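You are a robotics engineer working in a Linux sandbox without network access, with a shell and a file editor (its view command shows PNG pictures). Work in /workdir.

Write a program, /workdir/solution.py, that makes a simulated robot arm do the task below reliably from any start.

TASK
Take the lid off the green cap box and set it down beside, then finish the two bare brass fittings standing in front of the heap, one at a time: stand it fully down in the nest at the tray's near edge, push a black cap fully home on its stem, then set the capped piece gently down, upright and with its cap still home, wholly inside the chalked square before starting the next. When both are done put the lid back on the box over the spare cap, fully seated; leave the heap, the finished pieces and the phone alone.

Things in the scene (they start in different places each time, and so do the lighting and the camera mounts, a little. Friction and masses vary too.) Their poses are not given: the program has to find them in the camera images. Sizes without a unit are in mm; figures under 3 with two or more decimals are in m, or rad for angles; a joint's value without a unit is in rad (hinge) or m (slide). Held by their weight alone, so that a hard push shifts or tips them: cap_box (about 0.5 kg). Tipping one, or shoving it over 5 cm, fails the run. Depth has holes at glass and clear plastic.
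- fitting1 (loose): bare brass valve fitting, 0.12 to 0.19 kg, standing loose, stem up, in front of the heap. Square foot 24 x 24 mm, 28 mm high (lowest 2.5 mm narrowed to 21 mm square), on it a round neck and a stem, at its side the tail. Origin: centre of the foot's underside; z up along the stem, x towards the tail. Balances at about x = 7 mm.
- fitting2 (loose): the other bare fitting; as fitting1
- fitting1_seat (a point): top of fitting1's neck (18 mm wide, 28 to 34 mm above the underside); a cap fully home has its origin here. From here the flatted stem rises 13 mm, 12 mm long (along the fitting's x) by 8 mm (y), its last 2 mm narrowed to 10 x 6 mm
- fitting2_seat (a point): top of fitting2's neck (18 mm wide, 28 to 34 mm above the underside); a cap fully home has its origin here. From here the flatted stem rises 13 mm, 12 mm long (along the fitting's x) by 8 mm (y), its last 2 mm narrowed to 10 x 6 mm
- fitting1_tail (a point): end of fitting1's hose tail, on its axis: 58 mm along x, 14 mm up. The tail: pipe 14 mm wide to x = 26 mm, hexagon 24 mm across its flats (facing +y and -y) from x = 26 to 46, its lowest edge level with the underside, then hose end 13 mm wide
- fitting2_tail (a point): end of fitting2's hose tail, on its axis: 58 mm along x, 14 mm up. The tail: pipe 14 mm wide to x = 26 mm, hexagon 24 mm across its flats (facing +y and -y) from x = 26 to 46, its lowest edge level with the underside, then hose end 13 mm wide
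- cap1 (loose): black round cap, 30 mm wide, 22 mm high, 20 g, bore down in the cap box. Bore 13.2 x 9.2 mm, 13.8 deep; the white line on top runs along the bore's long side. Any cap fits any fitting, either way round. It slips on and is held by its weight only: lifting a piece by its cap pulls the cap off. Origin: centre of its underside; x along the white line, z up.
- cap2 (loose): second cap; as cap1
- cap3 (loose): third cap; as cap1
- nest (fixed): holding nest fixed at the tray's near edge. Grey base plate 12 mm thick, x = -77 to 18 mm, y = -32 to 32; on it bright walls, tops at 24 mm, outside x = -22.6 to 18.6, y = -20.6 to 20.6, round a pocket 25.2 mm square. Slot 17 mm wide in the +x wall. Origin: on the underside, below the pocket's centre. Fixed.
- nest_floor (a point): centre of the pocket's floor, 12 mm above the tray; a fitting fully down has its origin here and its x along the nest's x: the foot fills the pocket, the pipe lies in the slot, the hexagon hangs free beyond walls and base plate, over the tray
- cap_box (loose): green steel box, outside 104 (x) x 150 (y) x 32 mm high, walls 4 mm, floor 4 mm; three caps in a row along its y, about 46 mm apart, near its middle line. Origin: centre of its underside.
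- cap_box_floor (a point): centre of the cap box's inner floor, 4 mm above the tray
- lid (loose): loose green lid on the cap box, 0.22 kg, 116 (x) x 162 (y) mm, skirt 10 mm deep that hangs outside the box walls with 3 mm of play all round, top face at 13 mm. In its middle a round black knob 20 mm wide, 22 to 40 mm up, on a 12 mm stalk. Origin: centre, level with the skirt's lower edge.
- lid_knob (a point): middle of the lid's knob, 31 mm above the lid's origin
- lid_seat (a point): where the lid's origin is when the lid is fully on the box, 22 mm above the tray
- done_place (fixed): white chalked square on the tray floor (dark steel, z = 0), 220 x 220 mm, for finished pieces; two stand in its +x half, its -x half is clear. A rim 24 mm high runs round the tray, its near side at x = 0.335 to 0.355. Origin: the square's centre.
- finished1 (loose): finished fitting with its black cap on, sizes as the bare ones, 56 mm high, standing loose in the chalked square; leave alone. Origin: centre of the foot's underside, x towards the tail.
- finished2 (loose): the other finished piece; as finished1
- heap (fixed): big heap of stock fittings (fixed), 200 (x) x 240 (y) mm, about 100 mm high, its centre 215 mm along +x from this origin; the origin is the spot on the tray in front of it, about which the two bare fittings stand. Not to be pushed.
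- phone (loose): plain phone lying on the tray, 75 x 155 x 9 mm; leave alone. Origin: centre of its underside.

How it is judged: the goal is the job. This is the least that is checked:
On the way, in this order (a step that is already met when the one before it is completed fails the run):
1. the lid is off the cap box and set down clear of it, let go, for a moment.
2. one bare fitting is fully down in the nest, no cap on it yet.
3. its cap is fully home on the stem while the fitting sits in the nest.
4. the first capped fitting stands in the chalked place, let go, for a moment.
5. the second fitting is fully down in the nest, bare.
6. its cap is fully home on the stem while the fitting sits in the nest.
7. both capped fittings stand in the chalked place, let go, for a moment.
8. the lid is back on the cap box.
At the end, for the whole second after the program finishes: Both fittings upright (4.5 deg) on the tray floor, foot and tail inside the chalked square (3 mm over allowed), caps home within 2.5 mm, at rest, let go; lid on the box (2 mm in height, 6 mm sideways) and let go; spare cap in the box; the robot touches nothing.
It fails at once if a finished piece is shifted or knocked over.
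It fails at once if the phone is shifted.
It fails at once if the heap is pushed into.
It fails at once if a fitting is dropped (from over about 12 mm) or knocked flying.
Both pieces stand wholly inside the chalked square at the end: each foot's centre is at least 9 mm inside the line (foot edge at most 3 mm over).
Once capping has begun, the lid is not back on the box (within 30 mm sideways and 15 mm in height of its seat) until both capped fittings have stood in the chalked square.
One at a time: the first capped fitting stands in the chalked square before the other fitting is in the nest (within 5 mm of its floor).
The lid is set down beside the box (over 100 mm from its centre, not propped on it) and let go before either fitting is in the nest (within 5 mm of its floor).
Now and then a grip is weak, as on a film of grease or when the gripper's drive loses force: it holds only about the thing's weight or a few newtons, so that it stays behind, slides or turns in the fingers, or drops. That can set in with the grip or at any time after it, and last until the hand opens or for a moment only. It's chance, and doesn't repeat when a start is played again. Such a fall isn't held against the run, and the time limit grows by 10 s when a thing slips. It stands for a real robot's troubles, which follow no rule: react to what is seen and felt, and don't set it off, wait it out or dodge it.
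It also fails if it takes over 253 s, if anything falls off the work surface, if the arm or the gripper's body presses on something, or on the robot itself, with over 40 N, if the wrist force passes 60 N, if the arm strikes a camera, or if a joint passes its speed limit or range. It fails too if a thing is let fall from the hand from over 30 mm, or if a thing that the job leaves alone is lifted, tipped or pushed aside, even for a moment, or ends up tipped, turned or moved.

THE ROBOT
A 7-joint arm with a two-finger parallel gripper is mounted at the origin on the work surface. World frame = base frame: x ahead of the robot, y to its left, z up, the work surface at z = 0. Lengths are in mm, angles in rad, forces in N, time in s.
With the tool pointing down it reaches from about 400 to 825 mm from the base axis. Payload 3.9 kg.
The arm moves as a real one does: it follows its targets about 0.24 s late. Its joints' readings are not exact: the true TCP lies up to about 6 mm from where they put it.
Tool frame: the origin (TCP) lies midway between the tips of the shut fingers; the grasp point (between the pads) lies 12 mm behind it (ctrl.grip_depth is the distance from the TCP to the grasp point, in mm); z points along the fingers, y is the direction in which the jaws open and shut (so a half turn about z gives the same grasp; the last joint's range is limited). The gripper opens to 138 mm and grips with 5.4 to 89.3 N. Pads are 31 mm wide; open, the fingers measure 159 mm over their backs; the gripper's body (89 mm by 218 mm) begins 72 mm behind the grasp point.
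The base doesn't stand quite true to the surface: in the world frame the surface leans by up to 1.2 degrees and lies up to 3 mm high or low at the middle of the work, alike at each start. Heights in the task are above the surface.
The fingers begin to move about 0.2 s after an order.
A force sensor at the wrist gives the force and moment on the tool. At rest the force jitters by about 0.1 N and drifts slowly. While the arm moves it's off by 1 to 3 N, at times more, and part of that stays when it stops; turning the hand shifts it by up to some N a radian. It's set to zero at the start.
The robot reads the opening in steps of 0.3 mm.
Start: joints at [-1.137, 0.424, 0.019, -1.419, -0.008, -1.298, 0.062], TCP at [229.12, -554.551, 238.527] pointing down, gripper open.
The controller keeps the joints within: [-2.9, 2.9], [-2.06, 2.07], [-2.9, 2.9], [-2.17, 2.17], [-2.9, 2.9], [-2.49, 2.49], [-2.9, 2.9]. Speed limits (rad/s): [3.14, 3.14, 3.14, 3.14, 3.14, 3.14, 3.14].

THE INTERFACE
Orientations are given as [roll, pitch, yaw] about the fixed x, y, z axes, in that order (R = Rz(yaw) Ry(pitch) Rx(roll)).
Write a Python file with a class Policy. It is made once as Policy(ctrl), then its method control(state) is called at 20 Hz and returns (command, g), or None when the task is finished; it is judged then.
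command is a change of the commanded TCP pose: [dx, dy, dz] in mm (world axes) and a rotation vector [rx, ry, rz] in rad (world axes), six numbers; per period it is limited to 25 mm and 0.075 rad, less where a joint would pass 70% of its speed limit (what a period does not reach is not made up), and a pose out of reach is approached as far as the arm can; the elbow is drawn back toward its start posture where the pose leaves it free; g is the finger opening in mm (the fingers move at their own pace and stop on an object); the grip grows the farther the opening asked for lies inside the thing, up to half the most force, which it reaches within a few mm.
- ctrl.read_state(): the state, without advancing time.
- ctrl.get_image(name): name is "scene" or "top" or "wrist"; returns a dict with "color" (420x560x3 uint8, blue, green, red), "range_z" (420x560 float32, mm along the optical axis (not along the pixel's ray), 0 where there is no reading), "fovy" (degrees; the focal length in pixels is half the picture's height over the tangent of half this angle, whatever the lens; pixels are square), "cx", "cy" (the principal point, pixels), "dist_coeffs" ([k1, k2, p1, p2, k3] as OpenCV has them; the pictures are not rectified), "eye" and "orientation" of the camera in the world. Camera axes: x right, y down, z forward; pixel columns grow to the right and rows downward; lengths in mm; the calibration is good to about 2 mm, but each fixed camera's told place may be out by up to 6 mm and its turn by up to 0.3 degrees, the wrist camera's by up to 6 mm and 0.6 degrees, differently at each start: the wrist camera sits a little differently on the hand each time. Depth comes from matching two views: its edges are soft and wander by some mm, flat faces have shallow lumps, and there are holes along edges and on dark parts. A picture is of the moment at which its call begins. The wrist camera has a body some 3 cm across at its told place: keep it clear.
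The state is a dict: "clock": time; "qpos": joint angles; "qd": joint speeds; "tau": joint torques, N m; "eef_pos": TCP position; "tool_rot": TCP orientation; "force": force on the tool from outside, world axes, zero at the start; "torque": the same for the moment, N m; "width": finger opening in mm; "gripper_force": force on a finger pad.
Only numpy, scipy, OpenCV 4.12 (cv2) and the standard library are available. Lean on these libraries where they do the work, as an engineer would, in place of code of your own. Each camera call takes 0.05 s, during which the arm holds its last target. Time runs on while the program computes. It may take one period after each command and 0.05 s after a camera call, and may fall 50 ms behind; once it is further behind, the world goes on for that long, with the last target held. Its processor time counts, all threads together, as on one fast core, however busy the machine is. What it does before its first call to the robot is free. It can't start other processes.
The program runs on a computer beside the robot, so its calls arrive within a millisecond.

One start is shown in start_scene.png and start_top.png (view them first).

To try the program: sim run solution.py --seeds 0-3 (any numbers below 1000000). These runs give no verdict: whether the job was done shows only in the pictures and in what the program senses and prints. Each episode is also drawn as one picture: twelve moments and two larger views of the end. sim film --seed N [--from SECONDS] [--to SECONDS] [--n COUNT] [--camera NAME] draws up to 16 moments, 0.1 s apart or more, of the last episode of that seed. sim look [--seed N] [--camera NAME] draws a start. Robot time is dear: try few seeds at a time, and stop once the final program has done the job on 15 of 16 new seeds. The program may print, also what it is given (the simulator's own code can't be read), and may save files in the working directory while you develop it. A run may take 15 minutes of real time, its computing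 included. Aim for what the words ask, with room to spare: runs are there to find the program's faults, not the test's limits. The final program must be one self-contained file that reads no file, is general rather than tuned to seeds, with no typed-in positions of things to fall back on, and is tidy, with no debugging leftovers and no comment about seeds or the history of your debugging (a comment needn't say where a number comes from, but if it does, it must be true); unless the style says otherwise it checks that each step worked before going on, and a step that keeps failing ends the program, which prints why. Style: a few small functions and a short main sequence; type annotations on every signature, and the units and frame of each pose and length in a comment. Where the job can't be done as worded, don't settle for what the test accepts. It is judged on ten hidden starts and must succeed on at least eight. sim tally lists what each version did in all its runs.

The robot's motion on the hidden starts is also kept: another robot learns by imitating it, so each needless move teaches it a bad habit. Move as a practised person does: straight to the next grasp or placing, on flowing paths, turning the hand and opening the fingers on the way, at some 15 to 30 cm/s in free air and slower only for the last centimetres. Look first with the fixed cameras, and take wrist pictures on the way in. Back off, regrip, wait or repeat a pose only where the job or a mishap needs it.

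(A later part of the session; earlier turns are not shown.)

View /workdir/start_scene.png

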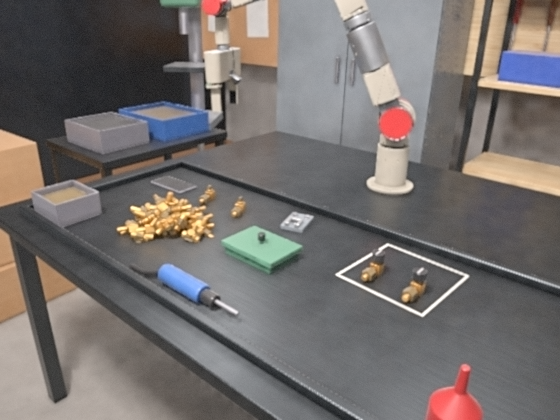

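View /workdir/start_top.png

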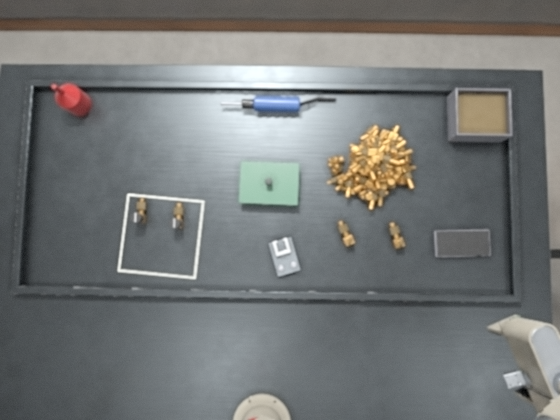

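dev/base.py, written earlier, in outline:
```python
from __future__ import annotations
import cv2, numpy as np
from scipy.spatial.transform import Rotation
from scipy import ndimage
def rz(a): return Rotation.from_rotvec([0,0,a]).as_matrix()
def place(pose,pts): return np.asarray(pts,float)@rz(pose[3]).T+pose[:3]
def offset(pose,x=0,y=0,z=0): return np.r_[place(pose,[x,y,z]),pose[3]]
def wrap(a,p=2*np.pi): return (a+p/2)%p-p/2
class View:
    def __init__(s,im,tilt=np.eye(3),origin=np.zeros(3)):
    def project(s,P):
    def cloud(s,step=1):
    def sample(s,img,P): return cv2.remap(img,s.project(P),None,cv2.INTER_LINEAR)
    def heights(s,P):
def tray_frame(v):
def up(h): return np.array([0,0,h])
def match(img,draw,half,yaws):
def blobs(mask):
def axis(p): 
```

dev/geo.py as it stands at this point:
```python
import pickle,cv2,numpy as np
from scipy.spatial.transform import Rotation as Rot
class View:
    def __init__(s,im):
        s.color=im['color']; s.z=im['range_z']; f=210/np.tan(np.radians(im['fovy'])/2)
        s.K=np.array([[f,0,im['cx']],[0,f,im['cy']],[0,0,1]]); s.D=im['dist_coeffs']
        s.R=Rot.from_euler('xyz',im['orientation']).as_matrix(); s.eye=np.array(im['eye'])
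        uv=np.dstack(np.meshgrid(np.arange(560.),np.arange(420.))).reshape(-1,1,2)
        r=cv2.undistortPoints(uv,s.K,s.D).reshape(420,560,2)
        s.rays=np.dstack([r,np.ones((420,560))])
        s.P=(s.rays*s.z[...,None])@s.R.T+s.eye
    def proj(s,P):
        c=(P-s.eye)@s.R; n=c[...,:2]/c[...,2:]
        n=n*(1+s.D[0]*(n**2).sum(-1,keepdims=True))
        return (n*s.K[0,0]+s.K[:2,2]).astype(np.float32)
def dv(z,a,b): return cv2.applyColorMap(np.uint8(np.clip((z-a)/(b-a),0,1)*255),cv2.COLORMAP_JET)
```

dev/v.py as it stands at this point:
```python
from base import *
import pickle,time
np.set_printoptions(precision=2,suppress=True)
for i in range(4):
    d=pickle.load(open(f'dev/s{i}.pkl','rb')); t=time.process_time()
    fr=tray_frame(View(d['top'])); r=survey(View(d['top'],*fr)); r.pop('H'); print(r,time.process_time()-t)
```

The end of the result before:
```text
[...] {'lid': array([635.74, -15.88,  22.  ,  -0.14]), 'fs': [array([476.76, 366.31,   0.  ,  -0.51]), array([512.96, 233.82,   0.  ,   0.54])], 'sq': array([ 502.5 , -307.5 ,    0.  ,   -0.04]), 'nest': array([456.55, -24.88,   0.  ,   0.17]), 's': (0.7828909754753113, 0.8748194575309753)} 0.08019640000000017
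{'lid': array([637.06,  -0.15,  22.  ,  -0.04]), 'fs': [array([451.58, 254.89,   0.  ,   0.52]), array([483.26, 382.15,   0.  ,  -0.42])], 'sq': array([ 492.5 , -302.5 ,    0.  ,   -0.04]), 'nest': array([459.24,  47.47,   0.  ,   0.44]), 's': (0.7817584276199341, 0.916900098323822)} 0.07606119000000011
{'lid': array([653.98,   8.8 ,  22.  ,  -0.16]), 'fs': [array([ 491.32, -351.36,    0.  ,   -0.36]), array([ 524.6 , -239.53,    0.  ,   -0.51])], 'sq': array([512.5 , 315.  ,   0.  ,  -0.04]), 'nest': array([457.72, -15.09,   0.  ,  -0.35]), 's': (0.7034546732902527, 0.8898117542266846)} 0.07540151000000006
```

```bash
cd /workdir; cat > dev/p1.py <<'E'
import pickle,os
exec(open('/workdir/dev/base.py').read())
DOWN=np.diag([1.,-1,-1])
class Policy:
    def __init__(s,c):
        s.c=c; s.st=c.read_state(); s.top=c.get_image('top'); s.tilt,s.o=tray_frame(View(s.top)); s.S=survey(View(s.top,s.tilt,s.o))
        s.cmd=s.st['eef_pos'].copy(); s.R=Rotation.from_euler('xyz',s.st['tool_rot']).as_matrix()
        s.goal=s.pose(); s.ref=s.goal.copy(); s.moves=[]; s.g=138; s.log=[]; s.ims=[]; s.gen=s.main(); s.k=0
    def pose(s):
        R=s.tilt.T@Rotation.from_euler('xyz',s.st['tool_rot']).as_matrix()
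        return np.r_[s.tilt.T@(s.st['eef_pos']-s.o),np.arctan2(R[1,0],R[0,0])]
    def go(s,p,v=250,settle=8):
        d=p-s.goal; s.goal=np.array(p,float); n=int(max(.4,1.5*np.linalg.norm(d[:3])/v,1.5*abs(d[3])/1.)/DT)
        t=np.linspace(0,1,n+1)
        for w in np.diff(3*t*t-2*t**3): s.ref=s.ref+w*d; yield
        for _ in range(settle): yield
    def snap(s,n): s.ims.append((n,s.c.read_state(),s.c.get_image('wrist')))
    def wait(s,n):
        for _ in range(n): yield
    def main(s):
        S=s.S; lid=S['lid']
        s.snap('start')
        yield from s.go(offset(lid,z=90)); s.snap('lid')
        s.g=50; yield from s.go(offset(lid,z=60),settle=20); s.snap('lid2')
        yield from s.go(offset(lid,z=20),100); s.snap('lid3'); s.g=0; yield from s.wait(25); s.snap('lidheld')
        yield from s.go(offset(lid,z=60),100); s.snap('lidup')
        park=np.array([725,lid[1]+190*np.sign(S['sq'][1]),60,lid[3]])
        yield from s.go(park+[0,0,22,0])
        yield from s.go(park-[0,0,30,0])
        for i in range(100):
            s.ref[2]-=.5; s.goal[2]-=.5; yield
            if s.st['force'][2]>6: break
        yield from s.wait(10); s.g=50; yield from s.wait(15)
        yield from s.go(s.goal+[0,0,60,0])
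        yield from s.go(offset(lid,z=50)); s.snap('caps')
        for f in S['fs'][:1]:
            yield from s.go(offset(f,z=80)); s.snap('fit')
            yield from s.go(offset(f,z=55)); s.snap('fit2')
            yield from s.go(offset(f,z=80))
        yield from s.go(offset(S['nest'],z=80)); s.snap('nest')
        yield from s.go(offset(S['nest'],z=45)); s.snap('nest2')
        i=0
        while os.path.exists(f'/workdir/dev/q{i}.pkl'): i+=1
        pickle.dump(dict(ims=s.ims,log=s.log,S=S,fr=(s.tilt,s.o)),open(f'/workdir/dev/q{i}.pkl','wb'))
    def control(s,st):
        s.st=st
        try: next(s.gen)
        except StopIteration: return None
        s.log.append((st,s.ref.copy(),s.pose(),s.g))
        p=s.tilt@s.ref[:3]+s.o; R=s.tilt@rz(s.ref[3])@DOWN
        d=np.r_[p-s.cmd,Rotation.from_matrix(R@s.R.T).as_rotvec()]; s.cmd=p; s.R=R
        return d,s.g
E
sim run dev/p1.py --seeds 0; sim run dev/p1.py --seeds 1; ls pics
cat > dev/v.py <<'E'
from base import *
import pickle,sys
from geo import dv
np.set_printoptions(precision=2,suppress=True,linewidth=200)
for i in range(2):
    d=pickle.load(open(f'dev/q{i}.pkl','rb')); T=[]
    for n,st,im in d['ims']:
        c=im['color'].copy(); cv2.putText(c,n,(5,400),0,1,(0,255,0)); T.append(c[:420])
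    T+=[T[0]*0]*(12-len(T))
    cv2.imwrite(f'dev/{"ab"[i]}.png',np.vstack([np.hstack(T[k:k+4]) for k in(0,4,8)]))
for st,ref,p,g in d['log'][::4]: print(round(st['clock'],2),ref,p-ref,st['force'],g,round(st['width'],1),round(st['gripper_force'],1))
E
python3 dev/v.py
```

View /workdir/dev/a.png

View /workdir/dev/b.png

```text
seed 0: ran (26.52 s, 0.07 s of it while the program computed)
  peaks (forces smoothed over 0.04 s; joint_speed as a share of its limit): {'wrist_N': 12.48, 'joint_speed': 0.26}
seed 0 drawn, picture: /workdir/pics/film_5_0.png
1 run
seed 1: ran (24.9 s, 0.05 s of it while the program computed)
  peaks (forces smoothed over 0.04 s; joint_speed as a share of its limit): {'wrist_N': 12.37, 'joint_speed': 0.15}
seed 1 drawn, picture: /workdir/pics/film_6_1.png
1 run
film_5_0.png
film_6_1.png
0.1 [ 238.98 -555.02  225.9    -1.17] [-0.05 -0.35  0.   -0.  ] [ 0.18 -0.   -1.13] 138 137.7 0.0
0.35 [ 242.97 -549.46  224.76   -1.16] [-2.75 -8.85  2.81 -0.01] [ 0.85 -1.19 -0.57] 138 137.7 0.0
0.55 [ 251.85 -537.1   222.22   -1.13] [-15.66 -17.7    7.94  -0.04] [ 0.11  0.38 -0.26] 138 137.7 0.0
0.75 [ 265.07 -518.68  218.44   -1.09] [-28.15 -27.06  11.1   -0.07] [-0.91  0.22 -1.86] 138 137.7 0.0
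0.95 [ 282.11 -494.95  213.57   -1.04] [-30.29 -32.83  13.03  -0.08] [-0.02  0.19 -0.63] 138 137.7 0.0
1.15 [ 302.42 -466.66  207.76   -0.99] [-34.31 -39.19  14.31  -0.09] [-0.91 -0.48 -1.79] 138 137.7 0.0
1.35 [ 325.48 -434.54  201.16   -0.92] [-37.26 -44.4   15.41  -0.1 ] [-0.11 -0.06 -0.22] 138 137.7 0.0
1.55 [ 350.75 -399.35  193.94   -0.85] [-40.13 -48.88  16.32  -0.11] [-0.01  0.76 -0.51] 138 137.7 0.0
1.75 [ 377.69 -361.83  186.23   -0.77] [-42.54 -52.47  17.07  -0.11] [-0.39  0.5  -1.27] 138 137.7 0.0
1.95 [ 405.77 -322.72  178.2    -0.69] [-44.3  -55.08  17.69  -0.12] [ 1.36  0.99 -1.24] 138 137.7 0.0
2.15 [ 434.45 -282.78  170.     -0.61] [-45.37 -56.68  18.08  -0.12] [ 0.49  1.83 -1.16] 138 137.7 0.0
2.35 [ 463.19 -242.74  161.78   -0.53] [-45.75 -57.25  18.96  -0.12] [ 0.38  0.92 -0.17] 138 137.7 0.0
2.55 [ 491.47 -203.36  153.7    -0.45] [-45.06 -57.    22.2   -0.12] [ 0.32  0.91 -1.35] 138 137.7 0.0
2.75 [ 518.75 -165.37  145.9    -0.37] [-45.27 -54.94  21.31  -0.12] [0.34 0.16 0.91] 138 137.7 0.0
2.95 [ 544.48 -129.53  138.54   -0.3 ] [-49.34 -50.84  18.06  -0.11] [-1.41  0.11 -0.39] 138 137.7 0.0
3.15 [568.14 -96.57 131.77  -0.23] [-46.59 -47.74  17.45  -0.11] [ 0.69  0.79 -0.08] 138 137.7 0.0
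3.35 [589.19 -67.25 125.75  -0.17] [-42.26 -43.4   16.59  -0.1 ] [-0.7  -0.1  -1.29] 138 137.7 0.0
3.55 [607.1  -42.31 120.63  -0.12] [-34.95 -38.13  15.26  -0.08] [ 0.12  1.18 -1.5 ] 138 137.7 0.0
3.75 [621.33 -22.5  116.56  -0.08] [-28.57 -31.51  12.83  -0.07] [ 1.85  1.14 -0.98] 138 137.7 0.0
3.95 [631.34  -8.55 113.7   -0.06] [-22.67 -23.17  10.84  -0.06] [-0.73  0.54 -2.51] 138 137.7 0.0
4.15 [636.61  -1.22 112.2   -0.04] [-16.12 -12.1    9.03  -0.03] [ 0.74  0.96 -0.36] 138 137.7 0.0
4.35 [637.29  -0.27 112.    -0.04] [-9.95 -5.59  7.33 -0.02] [ 0.36  1.12 -0.57] 138 137.7 0.0
4.55 [637.29  -0.27 112.    -0.04] [-7.6  -3.42  6.69 -0.01] [ 0.64  0.86 -0.74] 138 137.7 0.0
4.8 [637.29  -0.27 107.31  -0.04] [-7.19 -2.2  11.22 -0.01] [ 0.3   0.89 -0.59] 50 137.7 0.0
5.0 [637.29  -0.27  86.69  -0.04] [-7.81 -2.15 29.26 -0.01] [-0.3   0.27  0.04] 50 131.6 0.0
5.2 [637.29  -0.27  82.    -0.04] [-2.12 -1.33 20.62 -0.01] [ 1.45  1.04 -0.72] 50 81.3 0.0
5.4 [637.29  -0.27  82.    -0.04] [-7.14 -1.91  9.44 -0.01] [ 0.37  0.39 -0.98] 50 50.7 0.0
5.6 [637.29  -0.27  82.    -0.04] [-6.95 -1.7   7.25 -0.01] [ 0.19  0.9  -0.63] 50 50.0 0.0
5.8 [637.29  -0.27  82.    -0.04] [-7.62 -1.71  6.36 -0.01] [ 0.3   0.67 -0.49] 50 50.0 0.0
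6.0 [637.29  -0.27  82.    -0.04] [-8.56 -1.74  5.63 -0.01] [-0.3   0.51 -0.4 ] 50 50.0 0.0
6.25 [637.29  -0.27  78.51  -0.04] [-9.74 -1.78  8.33 -0.01] [ 0.02  1.06 -0.42] 50 50.0 0.0
6.45 [637.29  -0.27  59.28  -0.04] [-8.11 -1.77 26.03 -0.01] [ 0.54  0.88 -0.42] 50 50.0 0.0
6.65 [637.29  -0.27  42.93  -0.04] [-2.06 -1.48 31.6  -0.01] [0.65 0.31 0.19] 50 50.0 0.0
6.85 [637.29  -0.27  42.    -0.04] [-5.89 -1.59 14.41 -0.01] [ 0.14  1.33 -1.91] 50 50.0 0.0
7.05 [637.29  -0.27  42.    -0.04] [-6.86 -1.71  8.21 -0.01] [ 0.91  0.7  -0.92] 50 50.0 0.0
7.3 [637.29  -0.27  42.    -0.04] [-7.03 -1.68  6.81 -0.01] [ 0.24  0.49 -0.76] 0 50.0 0.0
7.5 [637.29  -0.27  42.    -0.04] [-7.45 -1.72  6.37 -0.01] [ 0.15  0.67 -0.35] 0 33.1 0.0
7.7 [637.29  -0.27  42.    -0.04] [-7.53 -1.53  6.22 -0.01] [0.38 0.97 1.  ] 0 18.6 44.5
7.9 [637.29  -0.27  42.    -0.04] [-7.53 -1.53  6.18 -0.01] [0.24 1.21 3.12] 0 18.6 44.5
8.1 [637.29  -0.27  42.    -0.04] [-7.53 -1.53  6.14 -0.01] [0.1  1.42 5.89] 0 18.6 44.5
8.3 [637.29  -0.27  42.    -0.04] [-7.53 -1.53  6.11 -0.01] [0.03 1.54 7.24] 0 18.6 44.5
8.55 [637.29  -0.27  45.49  -0.04] [-7.52 -1.52  2.63 -0.01] [-0.14  1.55  6.69] 0 18.6 44.5
8.75 [637.29  -0.27  64.72  -0.04] [ -7.74  -1.54 -16.5   -0.01] [ 1.71  0.88 -0.48] 0 18.6 44.5
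8.95 [637.29  -0.27  81.07  -0.04] [-10.25  -1.85 -23.11  -0.01] [-0.33  0.96 -3.91] 0 18.6 44.5
9.15 [637.29  -0.27  82.    -0.04] [-7.4  -1.86 -2.84 -0.01] [ 0.55  0.68 -1.47] 0 18.6 44.5
9.35 [637.29  -0.27  82.    -0.04] [-7.34 -1.71  4.48 -0.01] [ 0.14  0.84 -2.64] 0 18.6 44.5
9.6 [640.78  -7.82  82.    -0.04] [-10.75   5.86   6.04  -0.01] [ 0.36  1.02 -2.75] 0 18.6 44.5
9.8 [654.07 -36.62  82.    -0.04] [-23.13  32.49   8.73  -0.01] [-0.76  0.81 -2.05] 0 18.6 44.5
10.0 [673.29 -78.25  82.    -0.04] [-29.15  55.4   10.8   -0.  ] [ 1.34  1.84 -2.95] 0 18.6 44.6
10.2 [ 694.13 -123.39   82.     -0.04] [-35.22  55.98   8.29  -0.02] [ 0.24  1.39 -1.64] 0 18.6 44.6
10.4 [ 712.27 -162.69   82.     -0.04] [-34.55  45.85   8.    -0.03] [ 0.93 -0.71 -3.33] 0 18.6 44.6
10.6 [ 723.41 -186.82   82.     -0.04] [-27.37  29.29   7.77  -0.03] [ 2.02  0.54 -3.24] 0 18.6 44.6
10.8 [ 725.   -190.27   82.     -0.04] [-14.52   2.06   7.53  -0.03] [-0.09  0.61 -3.06] 0 18.6 44.6
11.0 [ 725.   -190.27   82.     -0.04] [-8.99 -3.01  6.78 -0.02] [ 0.62  0.47 -2.87] 0 18.6 44.6
11.2 [ 725.   -190.27   73.87   -0.04] [-7.5  -2.44 14.78 -0.01] [ 0.45  0.69 -2.83] 0 18.6 44.6
11.4 [ 725.   -190.27   38.12   -0.04] [-7.71 -2.42 46.8  -0.01] [-0.93  0.88 -1.61] 0 18.6 44.6
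11.6 [ 725.   -190.27   30.     -0.04] [-3.76 -0.54 28.34 -0.01] [-0.69  1.12 -3.73] 0 18.6 44.6
11.8 [ 725.   -190.27   30.     -0.04] [-6.43  0.09 10.69 -0.01] [ 0.61  0.95 -3.15] 0 18.6 44.6
12.0 [ 725.   -190.27   29.     -0.04] [-6.77 -1.25  8.61 -0.01] [ 0.72  0.28 -3.03] 0 18.6 44.6
12.2 [ 725.   -190.27   27.     -0.04] [-6.89 -1.65  9.3  -0.01] [ 0.5   0.82 -2.69] 0 18.6 44.6
12.4 [ 725.   -190.27   25.     -0.04] [-7.04 -1.75  9.28 -0.01] [ 0.45  0.44 -2.42] 0 18.6 44.6
12.6 [ 725.   -190.27   23.     -0.04] [-7.09 -1.81  9.23 -0.01] [ 0.26  0.99 -2.23] 0 18.6 44.6
12.8 [ 725.   -190.27   21.     -0.04] [-7.1  -1.83  9.22 -0.01] [ 0.2   0.84 -2.52] 0 18.6 44.6
13.0 [ 725.   -190.27   19.     -0.04] [-7.09 -1.84  9.23 -0.01] [ 0.44  0.39 -2.48] 0 18.6 44.6
13.2 [ 725.   -190.27   17.     -0.04] [-6.9  -1.95 10.2  -0.01] [-0.59  1.09  1.78] 0 18.6 44.6
13.4 [ 725.   -190.27   16.     -0.04] [-6.01 -2.36 11.08 -0.01] [-1.58  1.73  9.05] 0 18.6 44.6
13.6 [ 725.   -190.27   16.     -0.04] [-5.46 -2.61 11.02 -0.01] [-2.01  2.07 11.82] 0 18.6 44.6
13.8 [ 725.   -190.27   16.     -0.04] [-5.33 -2.66 11.01 -0.01] [-2.06  2.24 12.15] 0 18.6 44.6
14.0 [ 725.   -190.27   16.     -0.04] [-5.3  -2.67 11.01 -0.01] [-2.04  2.3  12.19] 50 18.6 44.6
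14.2 [ 725.   -190.27   16.     -0.04] [-5.78 -2.18  6.28 -0.01] [ 0.7   1.1  -0.21] 50 44.6 0.0
14.4 [ 725.   -190.27   16.     -0.04] [-6.81 -2.05  6.43 -0.01] [ 0.33  0.9  -0.24] 50 50.0 0.0
14.6 [ 725.   -190.27   18.58   -0.04] [-7.27 -1.99  3.66 -0.01] [ 0.37  1.13 -1.  ] 50 50.0 0.0
14.8 [ 725.   -190.27   57.02   -0.04] [ -8.06  -1.6  -34.8   -0.01] [ 0.66  0.85 -0.93] 50 50.0 0.0
15.0 [ 725.   -190.27   76.     -0.04] [-13.91  -1.31 -34.56  -0.01] [ 0.81 -0.31 -0.12] 50 50.0 0.0
15.2 [ 725.   -190.27   76.     -0.04] [-6.82 -2.19 -2.13 -0.01] [ 0.42  0.55 -0.69] 50 50.0 0.0
15.4 [ 724.59 -189.38   75.98   -0.04] [-6.97 -2.44  4.22 -0.01] [ 0.64  0.78 -0.55] 50 50.0 0.0
15.6 [ 715.88 -170.51   75.58   -0.04] [  1.87 -21.31   6.56  -0.01] [ 0.23  0.47 -1.47] 50 50.0 0.0
15.8 [ 699.08 -134.13   74.82   -0.04] [ 15.53 -44.18   9.53  -0.01] [ 0.98  0.29 -1.64] 50 50.0 0.0
16.0 [678.51 -89.57  73.88  -0.04] [ 21.99 -57.34   9.25  -0.01] [ 1.17 -0.89 -0.13] 50 50.0 0.0
16.2 [658.49 -46.19  72.97  -0.04] [ 23.78 -58.84   9.75  -0.01] [-0.54  1.14 -0.46] 50 50.0 0.0
16.4 [643.31 -13.3   72.27  -0.04] [ 19.18 -47.79   9.86  -0.01] [ 0.14  1.56 -0.4 ] 50 50.0 0.0
16.6 [637.29  -0.27  72.    -0.04] [  7.63 -23.75   9.3   -0.01] [ 0.04  1.14 -0.96] 50 50.0 0.0
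16.8 [637.29  -0.27  72.    -0.04] [-4.64 -0.56  7.42 -0.  ] [ 0.35  2.46 -1.02] 50 50.0 0.0
17.0 [637.29  -0.27  72.    -0.04] [-6.8  -4.91  6.7  -0.01] [ 0.22  1.04 -0.39] 50 50.0 0.0
17.25 [631.24   8.02  72.26  -0.02] [ -0.95 -13.32   5.97  -0.04] [ 0.39  1.12 -1.01] 50 50.0 0.0
17.45 [614.99  30.3   72.96   0.03] [ 12.81 -28.25   5.75  -0.07] [1.02 0.7  0.17] 50 50.0 0.0
17.65 [591.33  62.72  73.98   0.1 ] [ 22.46 -42.86   5.42  -0.11] [ 0.04 -0.35 -0.82] 50 50.0 0.0
17.85 [563.1  101.42  75.19   0.19] [ 29.96 -51.32   5.24  -0.13] [ 1.44  0.72 -0.57] 50 50.0 0.0
18.05 [533.11 142.53  76.49   0.28] [ 33.91 -55.83   5.33  -0.14] [ 1.14  1.44 -0.65] 50 50.0 0.0
18.25 [504.18 182.19  77.73   0.37] [ 33.86 -55.3    5.57  -0.14] [0.75 1.16 0.39] 50 50.0 0.0
18.45 [479.12 216.54  78.81   0.45] [ 29.75 -49.63   5.92  -0.12] [-0.2   1.59 -0.26] 50 50.0 0.0
18.65 [460.74 241.73  79.6    0.51] [ 21.59 -38.81   6.35  -0.1 ] [ 0.04  1.37 -1.17] 50 50.0 0.0
18.85 [451.88 253.87  79.98   0.54] [  9.45 -22.81   6.76  -0.06] [ 0.5   2.24 -0.16] 50 50.0 0.0
19.05 [451.48 254.42  80.     0.54] [-3.44 -5.62  6.65 -0.02] [-0.23  1.46 -1.13] 50 50.0 0.0
19.25 [451.48 254.42  80.     0.54] [-8.12  1.49  6.73 -0.  ] [ 0.42  1.24 -0.18] 50 50.0 0.0
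19.5 [451.48 254.42  72.09   0.54] [-5.58 -5.88 14.63 -0.02] [ 0.41  1.27 -0.32] 50 50.0 0.0
19.7 [451.48 254.42  56.07   0.54] [-4.71 -4.62 28.47 -0.02] [-0.26 -0.01  0.9 ] 50 50.0 0.0
19.9 [451.48 254.42  55.     0.54] [-8.35  1.25 14.6  -0.01] [-0.3   1.65 -1.34] 50 50.0 0.0
20.1 [451.48 254.42  55.     0.54] [-6.68 -3.64  8.13 -0.01] [ 0.69  0.28 -1.24] 50 50.0 0.0
20.35 [451.48 254.42  62.91   0.54] [-7.38 -2.25 -1.39 -0.01] [ 0.25  1.04 -0.99] 50 50.0 0.0
20.55 [451.48 254.42  78.93   0.54] [ -8.93  -2.67 -17.09  -0.01] [ 1.89  1.9  -2.31] 50 50.0 0.0
20.75 [451.48 254.42  80.     0.54] [-9.16 -3.12 -3.76 -0.01] [-0.    1.06 -0.59] 50 50.0 0.0
20.95 [451.48 254.42  80.     0.54] [-7.15 -1.64  4.08 -0.01] [ 0.    0.84 -0.91] 50 50.0 0.0
21.15 [451.73 246.1   80.     0.53] [-7.37  6.63  5.85 -0.  ] [ 0.32  1.   -1.05] 50 50.0 0.0
21.35 [452.68 214.38  80.     0.5 ] [-6.79 35.07  7.73  0.02] [-0.41  1.6  -1.04] 50 50.0 0.0
21.55 [454.04 168.5   80.     0.46] [-8.98 61.2   8.1   0.05] [-1.78  4.15 -0.59] 50 50.0 0.0
21.75 [455.53 118.77  80.     0.42] [-7.59 64.6   7.21  0.05] [ 0.24  0.38 -0.59] 50 50.0 0.0
21.95 [456.82  75.47  80.     0.38] [-6.25 55.6   7.18  0.03] [ 0.46  1.28 -1.02] 50 50.0 0.0
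22.15 [457.61  48.89  80.     0.35] [-6.35 37.34  7.22  0.02] [ 0.83  1.04 -1.39] 50 50.0 0.0
22.35 [457.72  45.09  80.     0.35] [-6.47  9.98  6.99 -0.01] [-0.19 -0.23 -0.18] 50 50.0 0.0
22.55 [457.72  45.09  80.     0.35] [-6.86  0.41  6.62 -0.01] [ 0.28  0.86 -0.63] 50 50.0 0.0
22.8 [457.72  45.09  74.53   0.35] [-7.06 -0.97 11.94 -0.01] [ 0.2   1.36 -0.5 ] 50 50.0 0.0
23.0 [457.72  45.09  50.47   0.35] [-6.07 -1.25 34.55 -0.01] [0.13 1.35 1.3 ] 50 50.0 0.0
23.2 [457.72  45.09  45.     0.35] [-6.51 -2.83 22.02 -0.01] [ 1.33  1.29 -1.11] 50 50.0 0.0
23.4 [457.72  45.09  45.     0.35] [-7.01 -3.03  9.91 -0.01] [ 0.19  0.88 -0.91] 50 50.0 0.0
```

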